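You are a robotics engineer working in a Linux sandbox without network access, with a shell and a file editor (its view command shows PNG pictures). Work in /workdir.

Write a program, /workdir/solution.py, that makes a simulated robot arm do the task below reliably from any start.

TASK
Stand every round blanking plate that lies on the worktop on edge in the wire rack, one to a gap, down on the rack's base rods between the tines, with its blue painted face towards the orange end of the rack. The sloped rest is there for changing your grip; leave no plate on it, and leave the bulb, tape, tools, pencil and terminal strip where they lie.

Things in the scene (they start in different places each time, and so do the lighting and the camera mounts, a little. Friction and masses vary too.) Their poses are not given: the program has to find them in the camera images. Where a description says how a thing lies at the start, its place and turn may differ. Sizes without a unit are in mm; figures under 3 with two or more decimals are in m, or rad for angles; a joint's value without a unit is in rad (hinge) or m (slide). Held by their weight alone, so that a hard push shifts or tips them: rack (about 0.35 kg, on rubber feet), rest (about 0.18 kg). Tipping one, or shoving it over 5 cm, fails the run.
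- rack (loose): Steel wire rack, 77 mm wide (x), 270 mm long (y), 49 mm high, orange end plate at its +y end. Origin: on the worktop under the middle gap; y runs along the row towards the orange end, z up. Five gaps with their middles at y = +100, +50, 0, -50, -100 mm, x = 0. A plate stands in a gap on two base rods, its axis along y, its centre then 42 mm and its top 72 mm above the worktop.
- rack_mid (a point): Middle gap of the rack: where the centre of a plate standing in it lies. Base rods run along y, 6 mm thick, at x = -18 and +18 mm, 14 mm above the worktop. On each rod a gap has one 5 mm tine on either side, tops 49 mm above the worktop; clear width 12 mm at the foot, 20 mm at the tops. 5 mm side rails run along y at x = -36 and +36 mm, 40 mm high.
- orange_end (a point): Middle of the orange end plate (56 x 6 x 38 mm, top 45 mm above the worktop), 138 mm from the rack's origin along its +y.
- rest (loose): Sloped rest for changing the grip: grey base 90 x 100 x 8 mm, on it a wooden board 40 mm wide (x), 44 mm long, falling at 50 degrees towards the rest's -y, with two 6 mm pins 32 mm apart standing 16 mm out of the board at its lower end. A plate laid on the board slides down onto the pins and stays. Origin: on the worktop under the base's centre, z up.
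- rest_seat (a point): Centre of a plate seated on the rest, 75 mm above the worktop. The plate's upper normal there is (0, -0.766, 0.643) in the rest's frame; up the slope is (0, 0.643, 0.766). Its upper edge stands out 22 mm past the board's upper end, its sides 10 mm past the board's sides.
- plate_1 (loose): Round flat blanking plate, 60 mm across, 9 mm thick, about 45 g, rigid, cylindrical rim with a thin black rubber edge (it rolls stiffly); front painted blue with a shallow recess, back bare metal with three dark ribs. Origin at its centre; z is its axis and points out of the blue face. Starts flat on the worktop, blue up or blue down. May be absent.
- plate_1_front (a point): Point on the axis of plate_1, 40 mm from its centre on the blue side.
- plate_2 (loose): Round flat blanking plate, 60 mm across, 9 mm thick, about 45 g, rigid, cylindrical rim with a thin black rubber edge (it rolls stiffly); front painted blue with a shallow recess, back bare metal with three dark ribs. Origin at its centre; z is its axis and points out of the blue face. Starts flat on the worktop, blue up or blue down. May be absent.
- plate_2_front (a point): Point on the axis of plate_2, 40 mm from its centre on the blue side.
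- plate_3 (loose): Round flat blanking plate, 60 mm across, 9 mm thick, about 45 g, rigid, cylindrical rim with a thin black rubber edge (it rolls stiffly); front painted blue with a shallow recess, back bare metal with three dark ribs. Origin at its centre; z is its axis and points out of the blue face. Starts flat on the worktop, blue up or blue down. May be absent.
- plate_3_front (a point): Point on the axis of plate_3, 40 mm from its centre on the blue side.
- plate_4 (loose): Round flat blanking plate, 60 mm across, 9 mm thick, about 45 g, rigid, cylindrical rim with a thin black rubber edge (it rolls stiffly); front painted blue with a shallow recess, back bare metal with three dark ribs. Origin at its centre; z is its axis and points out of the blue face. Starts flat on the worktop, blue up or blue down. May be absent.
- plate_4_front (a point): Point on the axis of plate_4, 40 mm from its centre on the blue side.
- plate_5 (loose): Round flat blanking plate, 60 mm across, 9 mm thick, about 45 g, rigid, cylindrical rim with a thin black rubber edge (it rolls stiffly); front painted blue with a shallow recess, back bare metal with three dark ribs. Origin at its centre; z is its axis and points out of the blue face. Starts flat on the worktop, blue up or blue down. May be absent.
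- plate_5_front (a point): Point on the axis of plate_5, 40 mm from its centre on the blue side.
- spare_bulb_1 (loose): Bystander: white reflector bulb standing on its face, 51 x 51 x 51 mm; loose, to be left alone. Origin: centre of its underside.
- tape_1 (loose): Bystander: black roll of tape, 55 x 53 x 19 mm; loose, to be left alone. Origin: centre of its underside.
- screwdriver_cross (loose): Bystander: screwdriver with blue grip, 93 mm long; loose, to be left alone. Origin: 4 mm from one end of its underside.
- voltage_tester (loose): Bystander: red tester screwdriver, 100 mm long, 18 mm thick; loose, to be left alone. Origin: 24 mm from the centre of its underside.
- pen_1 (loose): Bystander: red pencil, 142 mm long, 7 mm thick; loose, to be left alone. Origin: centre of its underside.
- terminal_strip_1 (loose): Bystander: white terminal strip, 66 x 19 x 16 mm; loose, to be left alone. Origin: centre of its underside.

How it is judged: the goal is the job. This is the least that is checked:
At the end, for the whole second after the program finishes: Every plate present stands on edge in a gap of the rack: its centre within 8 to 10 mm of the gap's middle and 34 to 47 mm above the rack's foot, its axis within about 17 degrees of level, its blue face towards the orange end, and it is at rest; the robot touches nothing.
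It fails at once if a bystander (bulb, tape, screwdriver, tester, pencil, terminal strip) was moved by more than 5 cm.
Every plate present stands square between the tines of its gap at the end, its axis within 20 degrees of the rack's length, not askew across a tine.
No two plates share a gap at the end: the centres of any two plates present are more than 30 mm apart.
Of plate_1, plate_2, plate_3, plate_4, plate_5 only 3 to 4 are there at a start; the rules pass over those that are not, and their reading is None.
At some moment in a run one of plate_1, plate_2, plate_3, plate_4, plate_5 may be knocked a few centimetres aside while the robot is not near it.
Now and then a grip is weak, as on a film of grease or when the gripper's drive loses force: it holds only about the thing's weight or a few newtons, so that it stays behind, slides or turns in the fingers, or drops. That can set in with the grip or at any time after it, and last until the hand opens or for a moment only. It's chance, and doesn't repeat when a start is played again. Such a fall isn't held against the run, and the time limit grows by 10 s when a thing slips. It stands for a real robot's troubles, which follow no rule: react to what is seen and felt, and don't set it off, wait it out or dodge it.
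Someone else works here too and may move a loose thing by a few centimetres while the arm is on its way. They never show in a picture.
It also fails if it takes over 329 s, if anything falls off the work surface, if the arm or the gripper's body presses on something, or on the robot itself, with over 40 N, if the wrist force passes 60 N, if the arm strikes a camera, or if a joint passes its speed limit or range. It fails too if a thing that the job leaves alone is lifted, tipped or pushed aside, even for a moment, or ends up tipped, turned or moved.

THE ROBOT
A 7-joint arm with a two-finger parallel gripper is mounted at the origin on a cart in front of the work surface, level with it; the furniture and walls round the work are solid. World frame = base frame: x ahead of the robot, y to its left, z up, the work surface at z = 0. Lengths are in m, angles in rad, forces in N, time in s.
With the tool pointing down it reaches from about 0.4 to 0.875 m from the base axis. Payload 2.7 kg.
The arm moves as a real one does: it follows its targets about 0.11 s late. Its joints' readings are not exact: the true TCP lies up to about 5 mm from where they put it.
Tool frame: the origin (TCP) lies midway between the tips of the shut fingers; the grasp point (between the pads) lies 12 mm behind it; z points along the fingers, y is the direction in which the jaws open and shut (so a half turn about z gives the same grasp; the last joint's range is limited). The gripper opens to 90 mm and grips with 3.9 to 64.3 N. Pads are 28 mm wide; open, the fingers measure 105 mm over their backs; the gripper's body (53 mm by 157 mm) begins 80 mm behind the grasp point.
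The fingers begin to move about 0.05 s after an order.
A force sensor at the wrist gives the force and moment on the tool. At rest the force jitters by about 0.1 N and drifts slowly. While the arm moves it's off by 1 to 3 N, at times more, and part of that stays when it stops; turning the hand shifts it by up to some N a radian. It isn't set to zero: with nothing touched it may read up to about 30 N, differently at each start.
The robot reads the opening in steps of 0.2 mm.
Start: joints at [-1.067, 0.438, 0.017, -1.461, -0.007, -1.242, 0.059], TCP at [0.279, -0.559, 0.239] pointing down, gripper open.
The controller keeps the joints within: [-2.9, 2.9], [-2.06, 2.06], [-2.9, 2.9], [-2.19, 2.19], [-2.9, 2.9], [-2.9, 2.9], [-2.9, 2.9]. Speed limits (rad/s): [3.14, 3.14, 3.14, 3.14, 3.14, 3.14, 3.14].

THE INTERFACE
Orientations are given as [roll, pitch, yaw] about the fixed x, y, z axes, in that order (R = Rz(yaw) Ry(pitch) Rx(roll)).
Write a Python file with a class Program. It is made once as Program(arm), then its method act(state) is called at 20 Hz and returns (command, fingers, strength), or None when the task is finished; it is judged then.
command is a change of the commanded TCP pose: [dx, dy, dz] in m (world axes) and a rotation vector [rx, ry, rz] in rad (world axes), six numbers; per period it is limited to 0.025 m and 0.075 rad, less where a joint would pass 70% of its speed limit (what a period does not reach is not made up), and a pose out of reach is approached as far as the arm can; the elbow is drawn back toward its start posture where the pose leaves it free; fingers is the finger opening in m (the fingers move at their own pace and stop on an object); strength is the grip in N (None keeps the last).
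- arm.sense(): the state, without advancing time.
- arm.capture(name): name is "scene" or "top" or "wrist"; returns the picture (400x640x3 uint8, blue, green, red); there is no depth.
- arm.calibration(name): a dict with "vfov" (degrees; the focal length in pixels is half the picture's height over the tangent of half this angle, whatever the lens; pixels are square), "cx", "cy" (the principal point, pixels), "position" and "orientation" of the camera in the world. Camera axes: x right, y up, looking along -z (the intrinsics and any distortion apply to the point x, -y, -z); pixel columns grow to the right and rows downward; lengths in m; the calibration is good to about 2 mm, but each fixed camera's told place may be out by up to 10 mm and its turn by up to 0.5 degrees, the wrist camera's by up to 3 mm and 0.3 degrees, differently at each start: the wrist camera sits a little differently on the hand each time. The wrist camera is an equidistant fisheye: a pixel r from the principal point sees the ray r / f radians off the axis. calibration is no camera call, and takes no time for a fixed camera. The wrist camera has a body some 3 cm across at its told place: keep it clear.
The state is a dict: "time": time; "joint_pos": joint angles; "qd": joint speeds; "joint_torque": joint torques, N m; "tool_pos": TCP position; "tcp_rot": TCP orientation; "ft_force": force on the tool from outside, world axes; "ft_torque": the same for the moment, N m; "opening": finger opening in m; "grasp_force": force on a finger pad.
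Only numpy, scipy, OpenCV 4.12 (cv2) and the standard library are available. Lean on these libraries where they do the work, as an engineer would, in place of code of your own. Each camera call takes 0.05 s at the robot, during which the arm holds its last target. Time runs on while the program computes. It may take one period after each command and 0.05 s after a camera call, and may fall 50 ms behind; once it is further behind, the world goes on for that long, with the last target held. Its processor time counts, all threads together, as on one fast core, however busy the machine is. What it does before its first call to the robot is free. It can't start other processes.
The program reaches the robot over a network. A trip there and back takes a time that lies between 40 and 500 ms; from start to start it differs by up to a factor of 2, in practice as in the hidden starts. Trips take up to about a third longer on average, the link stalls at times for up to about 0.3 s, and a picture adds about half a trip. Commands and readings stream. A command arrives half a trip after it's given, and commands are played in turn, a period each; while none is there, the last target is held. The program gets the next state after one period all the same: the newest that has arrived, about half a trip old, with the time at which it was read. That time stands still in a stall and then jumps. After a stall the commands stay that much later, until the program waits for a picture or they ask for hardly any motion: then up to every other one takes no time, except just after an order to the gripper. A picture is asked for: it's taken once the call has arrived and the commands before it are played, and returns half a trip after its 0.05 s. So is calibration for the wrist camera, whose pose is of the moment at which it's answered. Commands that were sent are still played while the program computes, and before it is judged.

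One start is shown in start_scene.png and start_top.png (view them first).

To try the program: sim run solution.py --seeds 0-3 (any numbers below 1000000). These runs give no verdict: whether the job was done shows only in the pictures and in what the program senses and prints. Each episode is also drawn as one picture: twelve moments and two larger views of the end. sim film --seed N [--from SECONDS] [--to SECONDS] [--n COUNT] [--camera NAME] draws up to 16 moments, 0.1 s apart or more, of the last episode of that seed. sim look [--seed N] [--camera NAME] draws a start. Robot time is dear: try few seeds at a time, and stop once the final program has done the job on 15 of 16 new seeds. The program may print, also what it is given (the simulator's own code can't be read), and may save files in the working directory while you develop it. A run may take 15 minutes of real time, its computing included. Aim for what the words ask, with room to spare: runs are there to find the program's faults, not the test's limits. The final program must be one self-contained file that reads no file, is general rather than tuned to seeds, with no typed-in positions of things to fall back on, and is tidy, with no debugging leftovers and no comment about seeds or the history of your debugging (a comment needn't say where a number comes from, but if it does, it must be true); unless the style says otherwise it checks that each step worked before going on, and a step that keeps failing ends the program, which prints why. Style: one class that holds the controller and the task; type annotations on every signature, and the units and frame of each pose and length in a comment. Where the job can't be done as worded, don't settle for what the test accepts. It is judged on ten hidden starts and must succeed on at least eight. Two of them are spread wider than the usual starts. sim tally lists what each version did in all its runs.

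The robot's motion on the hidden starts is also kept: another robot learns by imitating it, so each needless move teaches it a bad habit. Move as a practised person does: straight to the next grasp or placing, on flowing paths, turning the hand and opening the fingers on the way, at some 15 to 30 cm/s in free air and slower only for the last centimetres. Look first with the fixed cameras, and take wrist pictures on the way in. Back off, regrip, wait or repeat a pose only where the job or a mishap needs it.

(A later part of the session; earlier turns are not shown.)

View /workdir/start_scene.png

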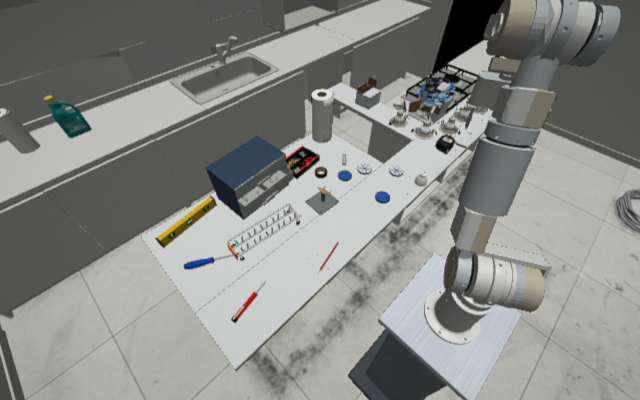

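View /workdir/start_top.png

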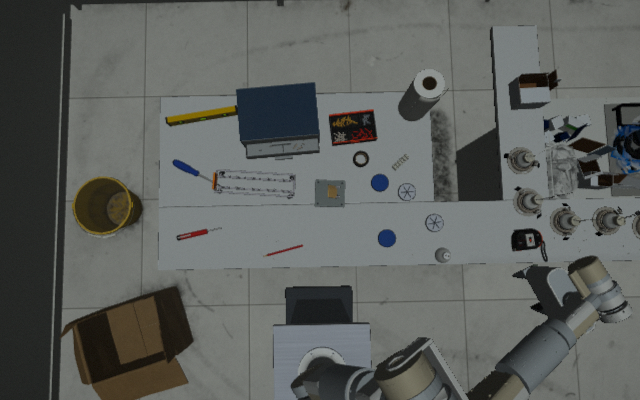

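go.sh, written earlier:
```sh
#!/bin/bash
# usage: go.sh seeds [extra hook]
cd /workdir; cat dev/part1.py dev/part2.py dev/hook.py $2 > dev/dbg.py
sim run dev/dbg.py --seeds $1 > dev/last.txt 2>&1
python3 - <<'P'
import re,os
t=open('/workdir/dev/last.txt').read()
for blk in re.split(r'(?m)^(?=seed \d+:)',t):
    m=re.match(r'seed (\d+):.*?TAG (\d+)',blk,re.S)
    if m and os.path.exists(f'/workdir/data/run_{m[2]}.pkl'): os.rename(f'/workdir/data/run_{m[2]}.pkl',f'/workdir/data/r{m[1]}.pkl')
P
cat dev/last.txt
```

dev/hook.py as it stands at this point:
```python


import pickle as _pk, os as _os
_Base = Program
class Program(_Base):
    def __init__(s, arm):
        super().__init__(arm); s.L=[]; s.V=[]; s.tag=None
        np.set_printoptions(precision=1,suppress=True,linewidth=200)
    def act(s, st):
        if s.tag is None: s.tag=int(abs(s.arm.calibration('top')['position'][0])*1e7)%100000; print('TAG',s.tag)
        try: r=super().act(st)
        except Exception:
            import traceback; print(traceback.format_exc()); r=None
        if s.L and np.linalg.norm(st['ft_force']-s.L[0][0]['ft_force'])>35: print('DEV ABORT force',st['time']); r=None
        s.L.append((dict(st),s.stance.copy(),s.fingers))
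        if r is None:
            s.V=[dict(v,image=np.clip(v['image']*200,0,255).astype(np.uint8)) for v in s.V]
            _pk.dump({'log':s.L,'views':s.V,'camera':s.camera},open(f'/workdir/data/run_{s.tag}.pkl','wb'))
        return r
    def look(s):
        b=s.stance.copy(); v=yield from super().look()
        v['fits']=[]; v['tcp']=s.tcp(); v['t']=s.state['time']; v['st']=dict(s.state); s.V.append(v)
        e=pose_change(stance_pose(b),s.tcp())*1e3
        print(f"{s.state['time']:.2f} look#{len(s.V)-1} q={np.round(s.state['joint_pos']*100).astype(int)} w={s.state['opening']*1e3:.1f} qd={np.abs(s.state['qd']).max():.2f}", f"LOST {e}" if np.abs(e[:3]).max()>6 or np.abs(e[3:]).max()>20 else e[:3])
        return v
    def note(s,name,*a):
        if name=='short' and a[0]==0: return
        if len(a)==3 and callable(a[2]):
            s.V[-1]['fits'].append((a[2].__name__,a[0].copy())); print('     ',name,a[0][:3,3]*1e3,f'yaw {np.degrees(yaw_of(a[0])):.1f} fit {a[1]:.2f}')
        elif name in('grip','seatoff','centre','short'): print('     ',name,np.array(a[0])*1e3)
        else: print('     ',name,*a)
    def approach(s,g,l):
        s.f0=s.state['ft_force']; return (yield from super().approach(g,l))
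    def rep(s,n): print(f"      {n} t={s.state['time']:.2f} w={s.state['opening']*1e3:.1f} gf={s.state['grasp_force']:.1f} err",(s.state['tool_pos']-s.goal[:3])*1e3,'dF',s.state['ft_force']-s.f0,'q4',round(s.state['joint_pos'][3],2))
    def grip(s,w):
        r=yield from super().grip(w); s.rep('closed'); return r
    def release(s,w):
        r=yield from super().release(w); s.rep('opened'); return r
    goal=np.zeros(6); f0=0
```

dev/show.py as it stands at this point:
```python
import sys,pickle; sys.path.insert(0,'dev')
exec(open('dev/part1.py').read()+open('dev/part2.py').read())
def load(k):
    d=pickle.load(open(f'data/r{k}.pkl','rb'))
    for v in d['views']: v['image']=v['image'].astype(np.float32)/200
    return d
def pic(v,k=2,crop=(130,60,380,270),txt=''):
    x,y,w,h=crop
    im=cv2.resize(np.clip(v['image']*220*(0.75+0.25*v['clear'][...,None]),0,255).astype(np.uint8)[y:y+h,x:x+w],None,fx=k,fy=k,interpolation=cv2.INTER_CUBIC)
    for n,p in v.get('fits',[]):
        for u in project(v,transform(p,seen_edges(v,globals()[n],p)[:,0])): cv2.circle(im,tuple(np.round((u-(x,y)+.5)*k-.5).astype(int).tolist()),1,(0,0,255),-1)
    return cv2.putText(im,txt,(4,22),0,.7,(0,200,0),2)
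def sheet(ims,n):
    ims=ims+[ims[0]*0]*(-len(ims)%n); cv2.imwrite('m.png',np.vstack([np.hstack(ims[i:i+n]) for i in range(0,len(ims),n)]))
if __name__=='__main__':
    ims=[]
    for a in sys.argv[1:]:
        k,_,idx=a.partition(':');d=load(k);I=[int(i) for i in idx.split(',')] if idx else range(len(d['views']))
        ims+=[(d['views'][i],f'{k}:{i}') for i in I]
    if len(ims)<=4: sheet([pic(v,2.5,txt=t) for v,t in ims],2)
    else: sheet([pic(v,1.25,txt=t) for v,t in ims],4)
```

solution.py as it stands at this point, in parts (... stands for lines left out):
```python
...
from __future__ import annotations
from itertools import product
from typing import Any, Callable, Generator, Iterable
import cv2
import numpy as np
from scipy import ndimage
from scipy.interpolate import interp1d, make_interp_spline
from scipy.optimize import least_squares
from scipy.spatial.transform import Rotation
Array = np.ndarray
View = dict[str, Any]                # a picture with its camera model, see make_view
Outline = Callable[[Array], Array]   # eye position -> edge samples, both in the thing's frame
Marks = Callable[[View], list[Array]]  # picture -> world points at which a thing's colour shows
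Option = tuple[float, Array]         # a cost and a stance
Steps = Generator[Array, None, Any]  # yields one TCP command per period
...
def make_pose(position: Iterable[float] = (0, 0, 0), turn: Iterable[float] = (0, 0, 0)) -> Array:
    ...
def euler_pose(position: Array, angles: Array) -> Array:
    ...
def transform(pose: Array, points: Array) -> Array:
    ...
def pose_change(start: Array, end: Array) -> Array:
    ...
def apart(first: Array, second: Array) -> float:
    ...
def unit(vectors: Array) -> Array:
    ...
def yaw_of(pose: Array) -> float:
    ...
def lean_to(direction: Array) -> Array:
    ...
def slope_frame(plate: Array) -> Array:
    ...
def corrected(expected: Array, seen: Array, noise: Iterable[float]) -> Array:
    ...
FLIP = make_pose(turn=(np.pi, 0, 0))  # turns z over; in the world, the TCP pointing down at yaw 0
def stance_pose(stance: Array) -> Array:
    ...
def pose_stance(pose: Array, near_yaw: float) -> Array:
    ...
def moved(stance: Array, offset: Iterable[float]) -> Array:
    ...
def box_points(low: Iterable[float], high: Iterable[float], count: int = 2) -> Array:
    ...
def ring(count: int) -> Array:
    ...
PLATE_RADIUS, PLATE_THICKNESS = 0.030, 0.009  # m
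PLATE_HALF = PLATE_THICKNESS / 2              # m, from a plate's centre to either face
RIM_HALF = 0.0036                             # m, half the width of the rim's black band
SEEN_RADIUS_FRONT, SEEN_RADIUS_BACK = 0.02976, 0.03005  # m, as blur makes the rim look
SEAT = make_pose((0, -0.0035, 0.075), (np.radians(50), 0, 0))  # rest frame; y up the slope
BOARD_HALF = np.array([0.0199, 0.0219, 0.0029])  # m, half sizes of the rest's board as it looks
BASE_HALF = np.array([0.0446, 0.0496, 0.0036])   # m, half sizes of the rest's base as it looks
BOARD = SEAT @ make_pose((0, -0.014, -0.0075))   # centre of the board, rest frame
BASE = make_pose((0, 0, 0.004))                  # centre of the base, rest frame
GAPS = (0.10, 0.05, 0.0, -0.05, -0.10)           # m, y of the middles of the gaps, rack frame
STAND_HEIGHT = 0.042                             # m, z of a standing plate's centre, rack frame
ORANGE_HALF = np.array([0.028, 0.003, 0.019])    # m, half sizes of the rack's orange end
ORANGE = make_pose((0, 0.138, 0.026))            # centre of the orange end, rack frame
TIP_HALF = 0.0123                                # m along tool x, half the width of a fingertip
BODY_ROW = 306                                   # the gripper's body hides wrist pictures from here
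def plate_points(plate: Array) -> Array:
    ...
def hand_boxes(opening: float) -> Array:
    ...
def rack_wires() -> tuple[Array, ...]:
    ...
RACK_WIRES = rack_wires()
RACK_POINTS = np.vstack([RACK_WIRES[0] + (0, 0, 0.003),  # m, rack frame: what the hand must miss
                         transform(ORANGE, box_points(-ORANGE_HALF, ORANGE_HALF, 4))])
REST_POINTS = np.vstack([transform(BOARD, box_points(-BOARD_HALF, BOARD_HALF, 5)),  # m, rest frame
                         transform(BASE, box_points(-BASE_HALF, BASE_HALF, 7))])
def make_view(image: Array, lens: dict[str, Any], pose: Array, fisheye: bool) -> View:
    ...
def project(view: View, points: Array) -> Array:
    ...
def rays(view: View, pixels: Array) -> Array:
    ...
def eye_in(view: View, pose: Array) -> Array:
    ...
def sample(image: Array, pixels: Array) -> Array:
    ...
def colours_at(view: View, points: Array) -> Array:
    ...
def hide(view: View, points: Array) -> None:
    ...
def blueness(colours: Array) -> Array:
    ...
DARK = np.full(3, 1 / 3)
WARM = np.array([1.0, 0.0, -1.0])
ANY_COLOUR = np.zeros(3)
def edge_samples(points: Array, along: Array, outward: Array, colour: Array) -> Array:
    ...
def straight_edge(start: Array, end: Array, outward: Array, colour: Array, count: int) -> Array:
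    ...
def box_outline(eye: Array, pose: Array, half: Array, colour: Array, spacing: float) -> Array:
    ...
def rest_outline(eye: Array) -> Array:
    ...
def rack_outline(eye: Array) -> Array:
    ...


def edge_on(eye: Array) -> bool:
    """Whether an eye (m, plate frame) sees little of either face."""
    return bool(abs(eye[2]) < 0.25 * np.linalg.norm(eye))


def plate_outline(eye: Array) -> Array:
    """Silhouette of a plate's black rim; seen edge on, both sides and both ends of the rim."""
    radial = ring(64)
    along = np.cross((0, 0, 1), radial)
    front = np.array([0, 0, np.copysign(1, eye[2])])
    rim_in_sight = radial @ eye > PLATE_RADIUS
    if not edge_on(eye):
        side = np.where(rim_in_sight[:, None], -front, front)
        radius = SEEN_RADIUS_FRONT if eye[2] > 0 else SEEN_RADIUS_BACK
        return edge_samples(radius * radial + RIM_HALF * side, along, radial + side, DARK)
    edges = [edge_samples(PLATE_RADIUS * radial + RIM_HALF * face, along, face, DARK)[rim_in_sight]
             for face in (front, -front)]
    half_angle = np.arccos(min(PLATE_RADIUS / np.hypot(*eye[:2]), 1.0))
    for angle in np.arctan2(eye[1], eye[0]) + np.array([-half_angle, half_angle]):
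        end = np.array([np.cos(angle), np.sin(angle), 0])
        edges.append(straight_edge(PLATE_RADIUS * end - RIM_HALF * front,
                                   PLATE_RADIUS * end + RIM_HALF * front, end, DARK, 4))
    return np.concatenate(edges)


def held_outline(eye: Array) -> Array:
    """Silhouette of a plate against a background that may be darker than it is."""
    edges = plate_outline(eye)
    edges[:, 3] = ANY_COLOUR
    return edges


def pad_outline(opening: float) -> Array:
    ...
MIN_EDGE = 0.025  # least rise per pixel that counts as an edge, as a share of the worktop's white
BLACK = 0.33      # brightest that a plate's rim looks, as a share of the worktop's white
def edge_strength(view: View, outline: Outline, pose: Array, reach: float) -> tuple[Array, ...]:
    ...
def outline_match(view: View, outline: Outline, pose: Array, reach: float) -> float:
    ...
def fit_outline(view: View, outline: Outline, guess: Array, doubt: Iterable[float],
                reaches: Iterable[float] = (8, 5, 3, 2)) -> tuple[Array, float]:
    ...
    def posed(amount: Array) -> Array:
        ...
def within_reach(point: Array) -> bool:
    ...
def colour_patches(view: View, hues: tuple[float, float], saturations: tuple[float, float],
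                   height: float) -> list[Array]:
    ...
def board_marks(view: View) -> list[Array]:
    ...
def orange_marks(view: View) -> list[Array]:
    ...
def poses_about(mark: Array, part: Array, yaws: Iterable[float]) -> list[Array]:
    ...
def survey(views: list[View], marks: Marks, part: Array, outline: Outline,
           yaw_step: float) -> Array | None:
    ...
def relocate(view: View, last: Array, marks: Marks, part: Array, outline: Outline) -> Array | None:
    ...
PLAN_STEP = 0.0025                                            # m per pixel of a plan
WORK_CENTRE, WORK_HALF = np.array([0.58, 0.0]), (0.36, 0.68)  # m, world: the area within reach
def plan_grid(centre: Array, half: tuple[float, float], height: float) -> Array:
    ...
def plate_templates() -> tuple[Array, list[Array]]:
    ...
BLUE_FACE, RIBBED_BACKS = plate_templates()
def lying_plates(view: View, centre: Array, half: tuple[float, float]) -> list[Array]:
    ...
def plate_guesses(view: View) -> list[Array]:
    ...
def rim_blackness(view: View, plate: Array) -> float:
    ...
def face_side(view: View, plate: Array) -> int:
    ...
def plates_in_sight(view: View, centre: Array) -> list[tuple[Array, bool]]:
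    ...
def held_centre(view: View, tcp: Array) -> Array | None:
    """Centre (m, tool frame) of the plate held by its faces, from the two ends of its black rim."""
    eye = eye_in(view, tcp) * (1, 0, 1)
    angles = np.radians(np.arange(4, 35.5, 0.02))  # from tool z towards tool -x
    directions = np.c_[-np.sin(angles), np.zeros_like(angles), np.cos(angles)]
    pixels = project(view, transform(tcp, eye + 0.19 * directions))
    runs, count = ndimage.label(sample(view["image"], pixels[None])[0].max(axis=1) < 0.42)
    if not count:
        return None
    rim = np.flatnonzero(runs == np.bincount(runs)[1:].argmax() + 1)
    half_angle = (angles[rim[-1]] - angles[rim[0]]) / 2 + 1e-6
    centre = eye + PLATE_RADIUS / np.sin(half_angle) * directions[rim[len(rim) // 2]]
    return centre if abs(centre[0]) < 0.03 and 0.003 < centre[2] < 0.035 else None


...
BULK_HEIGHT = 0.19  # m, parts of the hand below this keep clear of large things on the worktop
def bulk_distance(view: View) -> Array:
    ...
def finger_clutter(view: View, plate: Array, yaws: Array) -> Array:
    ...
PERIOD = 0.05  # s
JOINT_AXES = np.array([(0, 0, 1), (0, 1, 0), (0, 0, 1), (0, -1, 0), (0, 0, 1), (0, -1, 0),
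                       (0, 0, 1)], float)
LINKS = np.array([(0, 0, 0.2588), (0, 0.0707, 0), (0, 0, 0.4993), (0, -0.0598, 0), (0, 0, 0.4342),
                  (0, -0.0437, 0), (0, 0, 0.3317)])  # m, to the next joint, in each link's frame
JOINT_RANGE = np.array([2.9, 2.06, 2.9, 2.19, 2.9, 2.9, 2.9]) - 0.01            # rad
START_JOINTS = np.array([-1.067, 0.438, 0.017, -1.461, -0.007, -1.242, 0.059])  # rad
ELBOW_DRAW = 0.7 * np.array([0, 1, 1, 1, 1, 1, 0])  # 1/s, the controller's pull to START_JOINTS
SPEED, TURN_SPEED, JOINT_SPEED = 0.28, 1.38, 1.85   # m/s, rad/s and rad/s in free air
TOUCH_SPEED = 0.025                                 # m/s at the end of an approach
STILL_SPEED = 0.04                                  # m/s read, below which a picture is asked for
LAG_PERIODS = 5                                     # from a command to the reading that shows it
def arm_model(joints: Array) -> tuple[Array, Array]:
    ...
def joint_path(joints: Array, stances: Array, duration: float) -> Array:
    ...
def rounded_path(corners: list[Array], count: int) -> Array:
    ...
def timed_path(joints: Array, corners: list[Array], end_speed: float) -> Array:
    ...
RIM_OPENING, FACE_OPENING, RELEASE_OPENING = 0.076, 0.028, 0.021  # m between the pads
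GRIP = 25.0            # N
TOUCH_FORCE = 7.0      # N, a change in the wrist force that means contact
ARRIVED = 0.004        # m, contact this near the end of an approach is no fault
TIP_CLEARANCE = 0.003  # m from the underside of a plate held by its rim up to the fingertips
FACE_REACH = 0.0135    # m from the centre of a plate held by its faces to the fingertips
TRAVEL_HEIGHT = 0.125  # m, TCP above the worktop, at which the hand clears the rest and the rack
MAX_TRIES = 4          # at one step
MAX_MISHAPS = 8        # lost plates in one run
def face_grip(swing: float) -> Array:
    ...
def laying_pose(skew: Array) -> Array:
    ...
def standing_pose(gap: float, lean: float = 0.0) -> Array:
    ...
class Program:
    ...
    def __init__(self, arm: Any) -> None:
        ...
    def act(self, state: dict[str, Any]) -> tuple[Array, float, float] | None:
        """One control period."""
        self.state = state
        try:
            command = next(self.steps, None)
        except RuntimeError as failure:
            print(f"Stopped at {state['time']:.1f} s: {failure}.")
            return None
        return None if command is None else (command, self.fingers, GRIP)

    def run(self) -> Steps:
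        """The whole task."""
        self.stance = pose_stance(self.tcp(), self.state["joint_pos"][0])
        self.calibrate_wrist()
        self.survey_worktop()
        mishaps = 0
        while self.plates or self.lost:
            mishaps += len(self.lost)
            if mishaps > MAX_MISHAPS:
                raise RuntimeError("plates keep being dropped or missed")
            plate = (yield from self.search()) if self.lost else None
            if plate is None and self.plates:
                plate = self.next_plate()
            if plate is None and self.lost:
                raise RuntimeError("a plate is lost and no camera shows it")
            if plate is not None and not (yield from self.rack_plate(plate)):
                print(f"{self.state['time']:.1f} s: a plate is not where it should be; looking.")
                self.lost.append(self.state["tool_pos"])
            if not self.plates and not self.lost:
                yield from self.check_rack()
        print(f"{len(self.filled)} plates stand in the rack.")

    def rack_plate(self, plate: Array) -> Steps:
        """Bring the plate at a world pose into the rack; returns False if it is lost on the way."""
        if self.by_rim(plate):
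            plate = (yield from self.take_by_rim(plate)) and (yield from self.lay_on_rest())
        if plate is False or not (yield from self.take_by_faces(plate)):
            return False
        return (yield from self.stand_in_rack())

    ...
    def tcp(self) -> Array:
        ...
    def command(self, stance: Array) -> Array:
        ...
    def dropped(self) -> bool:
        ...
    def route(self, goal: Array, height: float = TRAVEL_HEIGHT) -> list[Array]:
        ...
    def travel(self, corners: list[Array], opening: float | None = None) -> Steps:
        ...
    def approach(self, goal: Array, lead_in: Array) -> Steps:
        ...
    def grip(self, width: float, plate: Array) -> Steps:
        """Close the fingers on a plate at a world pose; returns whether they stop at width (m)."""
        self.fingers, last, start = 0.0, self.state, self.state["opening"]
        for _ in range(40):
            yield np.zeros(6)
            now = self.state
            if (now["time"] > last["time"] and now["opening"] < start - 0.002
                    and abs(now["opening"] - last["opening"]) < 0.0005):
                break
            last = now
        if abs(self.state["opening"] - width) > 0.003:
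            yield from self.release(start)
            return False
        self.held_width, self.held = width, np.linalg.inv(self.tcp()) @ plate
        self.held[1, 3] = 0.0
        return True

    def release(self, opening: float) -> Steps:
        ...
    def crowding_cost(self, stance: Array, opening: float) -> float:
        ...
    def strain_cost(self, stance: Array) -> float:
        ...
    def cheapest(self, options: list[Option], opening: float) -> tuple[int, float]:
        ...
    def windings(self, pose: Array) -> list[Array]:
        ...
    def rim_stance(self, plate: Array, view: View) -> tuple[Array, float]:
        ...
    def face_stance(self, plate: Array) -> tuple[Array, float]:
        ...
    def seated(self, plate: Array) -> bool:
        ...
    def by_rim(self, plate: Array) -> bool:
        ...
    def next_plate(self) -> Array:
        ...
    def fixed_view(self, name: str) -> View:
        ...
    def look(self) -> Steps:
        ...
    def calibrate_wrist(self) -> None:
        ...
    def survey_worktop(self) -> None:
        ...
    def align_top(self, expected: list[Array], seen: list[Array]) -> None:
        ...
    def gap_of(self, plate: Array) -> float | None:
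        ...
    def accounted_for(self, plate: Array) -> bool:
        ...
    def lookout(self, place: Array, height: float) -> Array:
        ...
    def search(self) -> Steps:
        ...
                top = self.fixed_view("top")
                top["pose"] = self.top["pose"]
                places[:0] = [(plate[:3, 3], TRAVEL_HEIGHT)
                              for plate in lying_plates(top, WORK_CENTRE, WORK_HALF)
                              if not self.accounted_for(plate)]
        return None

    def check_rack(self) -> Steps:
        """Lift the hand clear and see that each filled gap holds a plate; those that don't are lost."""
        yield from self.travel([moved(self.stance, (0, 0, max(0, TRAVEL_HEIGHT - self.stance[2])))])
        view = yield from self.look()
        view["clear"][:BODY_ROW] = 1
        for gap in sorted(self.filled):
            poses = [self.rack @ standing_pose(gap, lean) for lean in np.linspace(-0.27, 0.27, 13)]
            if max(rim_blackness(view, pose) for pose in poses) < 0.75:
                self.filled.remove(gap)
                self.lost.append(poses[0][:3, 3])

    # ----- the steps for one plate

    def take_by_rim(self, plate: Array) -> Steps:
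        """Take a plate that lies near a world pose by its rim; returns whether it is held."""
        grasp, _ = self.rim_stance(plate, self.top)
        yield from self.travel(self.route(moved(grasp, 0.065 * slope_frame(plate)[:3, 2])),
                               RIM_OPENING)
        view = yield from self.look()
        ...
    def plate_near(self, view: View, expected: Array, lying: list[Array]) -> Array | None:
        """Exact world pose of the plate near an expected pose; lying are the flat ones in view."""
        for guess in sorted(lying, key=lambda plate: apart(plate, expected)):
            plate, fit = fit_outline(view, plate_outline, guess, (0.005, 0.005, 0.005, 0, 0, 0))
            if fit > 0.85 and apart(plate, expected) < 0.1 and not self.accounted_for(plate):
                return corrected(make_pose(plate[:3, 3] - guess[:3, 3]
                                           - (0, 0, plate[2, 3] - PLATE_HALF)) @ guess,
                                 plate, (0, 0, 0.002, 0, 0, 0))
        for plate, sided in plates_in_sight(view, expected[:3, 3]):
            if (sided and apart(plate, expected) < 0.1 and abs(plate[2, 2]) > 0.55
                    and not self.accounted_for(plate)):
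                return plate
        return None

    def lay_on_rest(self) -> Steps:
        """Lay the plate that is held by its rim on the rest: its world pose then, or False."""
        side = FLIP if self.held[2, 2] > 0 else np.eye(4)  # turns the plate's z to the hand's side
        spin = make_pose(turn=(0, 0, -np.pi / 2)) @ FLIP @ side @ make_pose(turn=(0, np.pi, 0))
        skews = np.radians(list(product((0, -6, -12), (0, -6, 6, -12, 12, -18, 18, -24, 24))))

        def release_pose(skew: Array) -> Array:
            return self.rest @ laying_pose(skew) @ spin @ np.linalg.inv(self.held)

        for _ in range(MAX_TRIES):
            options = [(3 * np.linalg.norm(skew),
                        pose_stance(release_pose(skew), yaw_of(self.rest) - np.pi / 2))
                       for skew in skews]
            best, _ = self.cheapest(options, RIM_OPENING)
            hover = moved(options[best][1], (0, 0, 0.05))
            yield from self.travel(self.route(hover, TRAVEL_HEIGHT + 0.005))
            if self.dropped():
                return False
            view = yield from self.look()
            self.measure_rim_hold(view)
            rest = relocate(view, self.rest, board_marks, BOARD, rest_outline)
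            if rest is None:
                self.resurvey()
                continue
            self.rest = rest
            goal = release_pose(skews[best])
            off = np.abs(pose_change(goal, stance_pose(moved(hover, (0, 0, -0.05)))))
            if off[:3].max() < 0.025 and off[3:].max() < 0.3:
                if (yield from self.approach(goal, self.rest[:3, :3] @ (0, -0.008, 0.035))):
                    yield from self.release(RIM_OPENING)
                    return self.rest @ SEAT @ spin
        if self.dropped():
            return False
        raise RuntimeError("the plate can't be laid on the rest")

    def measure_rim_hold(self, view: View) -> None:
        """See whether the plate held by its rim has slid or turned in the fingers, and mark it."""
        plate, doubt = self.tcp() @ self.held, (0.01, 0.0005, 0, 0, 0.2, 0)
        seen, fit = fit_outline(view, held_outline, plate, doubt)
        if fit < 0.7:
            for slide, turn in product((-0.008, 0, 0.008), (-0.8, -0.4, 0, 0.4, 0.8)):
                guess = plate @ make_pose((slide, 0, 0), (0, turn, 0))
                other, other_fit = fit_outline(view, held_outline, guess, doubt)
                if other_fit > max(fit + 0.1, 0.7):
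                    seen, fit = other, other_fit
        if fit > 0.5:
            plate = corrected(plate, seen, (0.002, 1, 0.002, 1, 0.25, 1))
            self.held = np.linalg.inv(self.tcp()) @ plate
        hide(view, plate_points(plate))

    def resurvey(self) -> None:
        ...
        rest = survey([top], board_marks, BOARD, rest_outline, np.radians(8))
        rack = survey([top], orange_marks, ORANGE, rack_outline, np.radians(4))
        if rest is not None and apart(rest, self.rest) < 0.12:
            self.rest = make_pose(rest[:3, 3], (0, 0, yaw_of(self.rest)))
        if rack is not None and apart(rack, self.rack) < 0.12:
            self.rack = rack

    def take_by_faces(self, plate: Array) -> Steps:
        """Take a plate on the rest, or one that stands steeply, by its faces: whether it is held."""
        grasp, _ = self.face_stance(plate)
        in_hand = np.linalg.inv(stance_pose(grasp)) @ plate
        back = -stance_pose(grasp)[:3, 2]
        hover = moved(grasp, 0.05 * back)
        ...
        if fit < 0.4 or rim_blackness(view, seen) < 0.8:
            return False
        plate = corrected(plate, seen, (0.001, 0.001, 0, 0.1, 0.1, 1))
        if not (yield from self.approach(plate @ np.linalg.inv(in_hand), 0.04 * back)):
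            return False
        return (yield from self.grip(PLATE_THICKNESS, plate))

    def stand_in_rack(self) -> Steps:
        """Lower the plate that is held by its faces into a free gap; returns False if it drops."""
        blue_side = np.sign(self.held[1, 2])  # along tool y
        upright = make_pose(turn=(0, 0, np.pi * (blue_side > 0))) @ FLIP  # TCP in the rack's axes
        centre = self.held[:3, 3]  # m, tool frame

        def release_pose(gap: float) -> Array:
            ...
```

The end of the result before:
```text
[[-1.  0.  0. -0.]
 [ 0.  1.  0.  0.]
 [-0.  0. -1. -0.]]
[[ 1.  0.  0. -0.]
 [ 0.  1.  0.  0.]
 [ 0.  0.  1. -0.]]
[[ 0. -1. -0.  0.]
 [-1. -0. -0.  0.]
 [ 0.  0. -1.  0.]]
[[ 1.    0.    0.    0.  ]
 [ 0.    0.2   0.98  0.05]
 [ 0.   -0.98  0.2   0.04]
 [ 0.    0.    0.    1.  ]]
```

```bash
cd /workdir; python3 - <<'E'
s=open('solution.py').read()
def rep(a,b):
    global s
    assert s.count(a)==1,(s.count(a),a); s=s.replace(a,b)
rep('''        side = FLIP if self.held[2, 2] > 0 else np.eye(4)  # turns the plate's z to the hand's side
        spin = make_pose(turn=(0, 0, -np.pi / 2)) @ FLIP @ side @ make_pose(turn=(0, np.pi, 0))
''','''        hand = make_pose(turn=(0, 0, -np.pi / 2)) @ FLIP  # seat frame: jaws across, camera downhill
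        spin = hand @ make_pose(turn=(0, np.pi * (self.held[2, 2] < 0), 0))  # the plate, seat frame
''')
rep('''                return corrected(make_pose(plate[:3, 3] - guess[:3, 3]
                                           - (0, 0, plate[2, 3] - PLATE_HALF)) @ guess,
                                 plate, (0, 0, 0.002, 0, 0, 0))
''','''                on_worktop = make_pose((0, 0, PLATE_HALF - plate[2, 3])) @ plate
                return corrected(on_worktop, plate, (0, 0, 0.002, 0, 0, 0))
''')
rep('''            plate = (yield from self.take_by_rim(plate)) and (yield from self.lay_on_rest())
        if plate is False or not (yield from self.take_by_faces(plate)):
''','''            if not (yield from self.take_by_rim(plate)):
                return False
            plate = yield from self.lay_on_rest()
        if plate is None or not (yield from self.take_by_faces(plate)):
''')
a=s.index("    def lay_on_rest");b=s.index("    def measure_rim_hold")
s=s[:a]+s[a:b].replace("return False","return None").replace("its world pose then, or False.","its world pose there, None if it drops.").replace("Lay the plate that is held by its rim on the rest","Lay the plate held by its rim on the rest")+s[b:]
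open('solution.py','w').write(s)
E
cat > dev/hook.py <<'E'


import pickle as _pk
_Base = Program; _S=[None]
_rel=relocate
def relocate(v,last,m,p,o):
    r=_rel(v,last,m,p,o)
    if r is None: print('      RELOCATE FAILED',o.__name__)
    else:
        v.setdefault('fits',[]).append((o.__name__,r)); f=fit_outline(v,o,r,[0]*6,(2,))[1] if 0 else 0
        if VERB or apart(r,last)>.006: print('     ',o.__name__[:4],r[:3,3]*1e3,f'yaw {np.degrees(yaw_of(r)):.1f} moved {apart(r,last)*1e3:.1f}')
    return r
_pis=plates_in_sight
def plates_in_sight(v,c):
    r=_pis(v,c)
    for p,sd in r:
        v.setdefault('fits',[]).append(('plate_outline',p))
        if not _S[0].accounted_for(p): print('      stray',p[:3,3]*1e3,np.round(p[:3,2]*100),sd)
    return r
VERB=False
class Program(_Base):
    def __init__(s, arm):
        super().__init__(arm); s.L=[]; s.V=[]; s.tag=None; _S[0]=s; s.phase=''; s.tick=0; s.count={}; s.goal=np.eye(4); s.f0=0; s.gfmin=99
        np.set_printoptions(precision=1,suppress=True,linewidth=200)
    def tamper(s,r): return r
    def act(s, st):
        if s.tag is None: s.tag=int(abs(s.arm.calibration('top')['position'][0])*1e7)%100000; print('TAG',s.tag)
        try: r=super().act(st)
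        except Exception:
            import traceback; print(traceback.format_exc()); r=None
        if s.L and np.linalg.norm(st['ft_force']-s.L[0][0]['ft_force'])>45: print('DEV ABORT force',st['time']); r=None
        s.L.append((dict(st),s.stance.copy(),s.fingers)); s.tick+=1
        if s.held_width and st['grasp_force']<20 and s.gfmin>=20: print(f"      WEAK gf {st['grasp_force']:.1f} w {st['opening']*1e3:.1f} t {st['time']:.2f} {s.phase}")
        s.gfmin=st['grasp_force'] if s.held_width else 99
        if r is None:
            s.V=[dict(v,image=np.clip(v['image']*200,0,255).astype(np.uint8)) for v in s.V]
            _pk.dump({'log':s.L,'views':s.V,'camera':s.camera},open(f'/workdir/data/run_{s.tag}.pkl','wb'))
            return None
        return s.tamper(r)
    def look(s):
        b=s.stance.copy(); v=yield from super().look()
        v['fits']=[]; v['tcp']=s.tcp(); v['t']=s.state['time']; v['rack']=s.rack; v['phase']=s.phase; s.V.append(v)
        e=pose_change(stance_pose(b),s.tcp())*1e3; lost=np.abs(e[:3]).max()>6 or np.abs(e[3:]).max()>20
        if VERB or lost or s.phase in('search','check_rack'): print(f"{s.state['time']:.2f} {s.phase} look#{len(s.V)-1} q={np.round(s.state['joint_pos']*100).astype(int)}", f"LOST {e}" if lost else '')
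        return v
    def approach(s,g,l):
        s.f0=s.state['ft_force']; s.goal=g; r=yield from super().approach(g,l)
        d=s.state['ft_force']-s.f0
        if not r or np.linalg.norm(d)>5: print(f"      {s.phase} approach {r} t={s.state['time']:.2f} left",(s.state['tool_pos']-g[:3,3])*1e3,'dF',d)
        return r
    def rep(s,n):
        if VERB: print(f"      {n} t={s.state['time']:.2f} w={s.state['opening']*1e3:.1f} err",(s.state['tool_pos']-s.goal[:3,3])*1e3,'dF',s.state['ft_force']-s.f0,'held',s.held[:3,3]*1e3)
    def grip(s,w,p):
        s.V[-1]['fits'].append(('plate_outline',p)); r=yield from super().grip(w,p); s.rep('closed')
        if not r: print('      GRIP FAILED',s.state['time'])
        return r
    def release(s,w):
        r=yield from super().release(w); s.rep('opened'); return r
def _wrap(n):
    f=getattr(_Base,n)
    def g(s,*a):
        s.phase=n; s.tick=0; s.count[n]=s.count.get(n,0)+1; return (yield from f(s,*a))
    setattr(Program,n,g)
for _n in('take_by_rim','lay_on_rest','take_by_faces','stand_in_rack','search','check_rack'): _wrap(_n)
E
sed -i 's#cat dev/part1.py dev/part2.py dev/hook.py \$2#cat solution.py dev/hook.py $2 $3#' dev/go.sh
sed -i "s#exec(open('dev/part1.py').read()+open('dev/part2.py').read())#exec(open('solution.py').read())#; s#seen_edges(v,globals()\[n\],p)#globals()[n](eye_in(v,p))#" dev/show.py
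echo "VERB=True" > dev/verb.py
dev/go.sh 31,8 dev/verb.py
```

```text
seed 31: ran (52.21 s, 0.68 s of it while the program computed)
  peaks (forces smoothed over 0.04 s; joint_speed as a share of its limit): {'wrist_N': 13.47, 'joint_speed': 0.47}; upsets: ['plate_1 was moved 18 mm at 2.4 s']
  printed:
    TAG 27289
    3.09 take_by_rim look#0 q=[ -49   55  -13 -174    9  -85  167] 
          closed t=4.64 w=59.1 err [-0.1 -0.2 -0.3] dF [-1.   0.7  4.9] held [-0.2  0.  -1.8]
    6.68 lay_on_rest look#1 q=[ -94   44   20 -205   96 -106   96] 
          rest [ 475.1 -124.6   -0.5] yaw -47.7 moved 1.2
          opened t=8.03 w=71.2 err [1.6 0.6 0.8] dF [0.4 0.1 1.1] held [-0.1  0.  -1.8]
    10.90 take_by_faces look#2 q=[   2   67   13 -160  -45 -150  116] 
          rest [ 474.7 -124.6    2. ] yaw -47.8 moved 2.5
          closed t=12.50 w=9.0 err [-2.1  0.2 -0.3] dF [1.  0.  0.5] held [ 1.5  0.  12.4]
    14.61 stand_in_rack look#3 q=[   5   35   14 -189   -6  -90   29] 
          rack [539.9 147.4  -0.8] yaw -0.9 moved 8.3
          opened t=16.11 w=19.1 err [-1.4  0.3  0. ] dF [ 0.4 -0.6  0.3] held [ 1.5  0.  12.4]
    18.40 take_by_rim look#4 q=[ -16   64  -22 -162   17  -91  114] 
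          closed t=19.95 w=59.1 err [-0.9 -0.9 -1.1] dF [-1.7  1.1  9.8] held [-0.9  0.  -2.6]
    21.93 lay_on_rest look#5 q=[ -80   44    3 -205  104 -107   84] 
          rest [ 474.4 -124.8   -0.9] yaw -47.7 moved 0.8
          opened t=23.28 w=71.2 err [ 0.3 -0.3  0.4] dF [0.4 0.2 0.7] held [-0.9  0.  -2.6]
    25.82 take_by_faces look#6 q=[   8   68    4 -159  -41 -148  112] 
          rest [ 474.7 -126.6    0.6] yaw -47.7 moved 2.4
          closed t=27.32 w=9.0 err [-1.2  0.2 -0.2] dF [0.3 0.1 0.6] held [ 1.   0.  12.9]
    31.22 stand_in_rack look#7 q=[  11   45   50 -177  -25  -99 -242] 
          rack [539.6 147.7  -1.3] yaw -0.8 moved 0.6
          opened t=32.67 w=19.1 err [-2.9 -1.1 -0.3] dF [0.2 0.2 0.2] held [ 1.   0.  12.9]
    37.11 take_by_rim look#8 q=[ -24   74  -42 -151   34  -97   48] 
          closed t=38.61 w=59.1 err [-1.1  0.5 -0.6] dF [-1.  -0.6 -0.3] held [ 0.8  0.  -2.1]
    40.85 lay_on_rest look#9 q=[ -74   45   -5 -204  106 -110   83] 
          rest [ 472.8 -125.2   -1. ] yaw -47.9 moved 1.6
          opened t=42.20 w=71.2 err [ 0.3 -0.4  0.4] dF [-0.1  0.3  0.9] held [ 0.8  0.  -2.1]
    44.84 take_by_faces look#10 q=[  12   69   -1 -158  -39 -147  110] 
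          rest [ 473.1 -126.8   -0. ] yaw -47.9 moved 1.9
          closed t=46.34 w=9.0 err [-0.5 -0.6  0.1] dF [ 1.  -0.4  0.5] held [-0.1  0.  13.1]
    48.33 stand_in_rack look#11 q=[  13   39   14 -183   -6  -92   31] 
          rack [540.3 146.8  -0.9] yaw -0.8 moved 1.2
          opened t=49.78 w=19.1 err [-0.9 -0.3 -0. ] dF [0.2 0.5 0.4] held [-0.1  0.  13.1]
    50.82 check_rack look#12 q=[  21   41    3 -181   -2  -93   26] 
    3 plates stand in the rack.
seed 8: ran (56.37 s, 0.84 s of it while the program computed)
  peaks (forces smoothed over 0.04 s; joint_speed as a share of its limit): {'wrist_N': 15.1, 'joint_speed': 0.51}; upsets: ['plate_1 was moved 16 mm at 2.3 s', 'plate_5 knocked at 17.2 s']
  printed:
    TAG 56383
    3.64 take_by_rim look#0 q=[ -57   51   -7 -180    4  -82  116] 
          closed t=5.19 w=58.9 err [0.7 0.6 0.4] dF [0.2 0.1 0.7] held [ 0.7  0.  -1.1]
    8.07 lay_on_rest look#1 q=[ -42   60   36 -175   59 -130   83] 
          rest [488.5 106.4  -0.2] yaw 18.8 moved 13.4
          opened t=9.53 w=71.8 err [-0.3  1.3  0.9] dF [-0.5 -0.   0.5] held [ 0.7  0.  -1.1]
    12.05 take_by_faces look#2 q=[  64   47   13 -199  -76 -116   92] 
          rest [489.2 104.9   2.7] yaw 18.7 moved 3.3
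          closed t=13.50 w=9.0 err [-2.  -1.4 -0.4] dF [-0.4  0.3 -0. ] held [ 2.3  0.  12.8]
    16.78 stand_in_rack look#3 q=[  19   62   46 -147  -29 -112 -258] 
          rack [634.9 179.1  -1.7] yaw 8.2 moved 17.2
          opened t=18.38 w=17.0 err [-2.  -0.6 -0.9] dF [ 0.3 -0.4 -0.1] held [ 2.3  0.  12.8]
    22.01 take_by_rim look#4 q=[  26   65  -30 -163   23  -90  -44] 
          closed t=23.71 w=58.9 err [-0.4  0.   1.7] dF [-0.9  1.6  5.5] held [0.3 0.  0.2]
    26.59 lay_on_rest look#5 q=[ -17   63   -4 -170   75 -142   68] 
          rest [488.1 105.3  -1.4] yaw 18.6 moved 1.7
          opened t=27.94 w=71.8 err [-0.2  0.  -0.7] dF [-0.  -0.3  1.1] held [0.4 0.  0.2]
    30.43 take_by_faces look#6 q=[  73   49    1 -197  -72 -112   88] 
          rest [489.1 104.9   2.4] yaw 18.6 moved 4.0
          closed t=31.93 w=9.0 err [-1.8 -1.2 -0.7] dF [ 0.   0.  -0.5] held [ 2.1  0.  12.6]
    35.11 stand_in_rack look#7 q=[  10   58   44 -155  -27 -107 -267] 
          rack [635.2 181.3  -1.2] yaw 8.6 moved 2.3
          opened t=36.56 w=19.1 err [-1.  -0.3 -0.1] dF [-0.1 -0.4  0.6] held [ 2.1  0.  12.6]
    39.99 take_by_rim look#8 q=[  -6   53  -33 -184   23  -81  -84] 
          closed t=41.54 w=59.3 err [-0.8  0.  -1.2] dF [-1.8  2.  13.2] held [ 0.8  0.  -2.7]
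    44.02 lay_on_rest look#9 q=[ -18   63   -3 -171   75 -141   67] 
          rest [488.1 106.   -0.2] yaw 18.6 moved 1.4
          opened t=45.38 w=71.2 err [-0.6  0.  -0.4] dF [-0.4 -0.7  0.6] held [ 1.3  0.  -2.7]
    47.86 take_by_faces look#10 q=[  73   49    1 -197  -72 -113   88] 
          rest [489.  104.5   2.6] yaw 18.6 moved 3.3
          closed t=49.36 w=9.0 err [-1.6 -1.4 -0.5] dF [-0.3  0.4  0.3] held [ 2.   0.  12.6]
    52.56 stand_in_rack look#11 q=[   2   57   45 -158  -28 -106 -274] 
          rack [635.2 181.4  -1.5] yaw 8.5 moved 0.3
          opened t=54.01 w=19.1 err [ 0.4 -1.2  0.3] dF [-0.3 -1.  -0.1] held [ 2.   0.  12.6]
    55.04 check_rack look#12 q=[   4   57   42 -157  -25 -107 -276] 
    3 plates stand in the rack.
seed 8 drawn, picture: /workdir/pics/film_42_8.png
seed 31 drawn, picture: /workdir/pics/film_42_31.png
2 run
```

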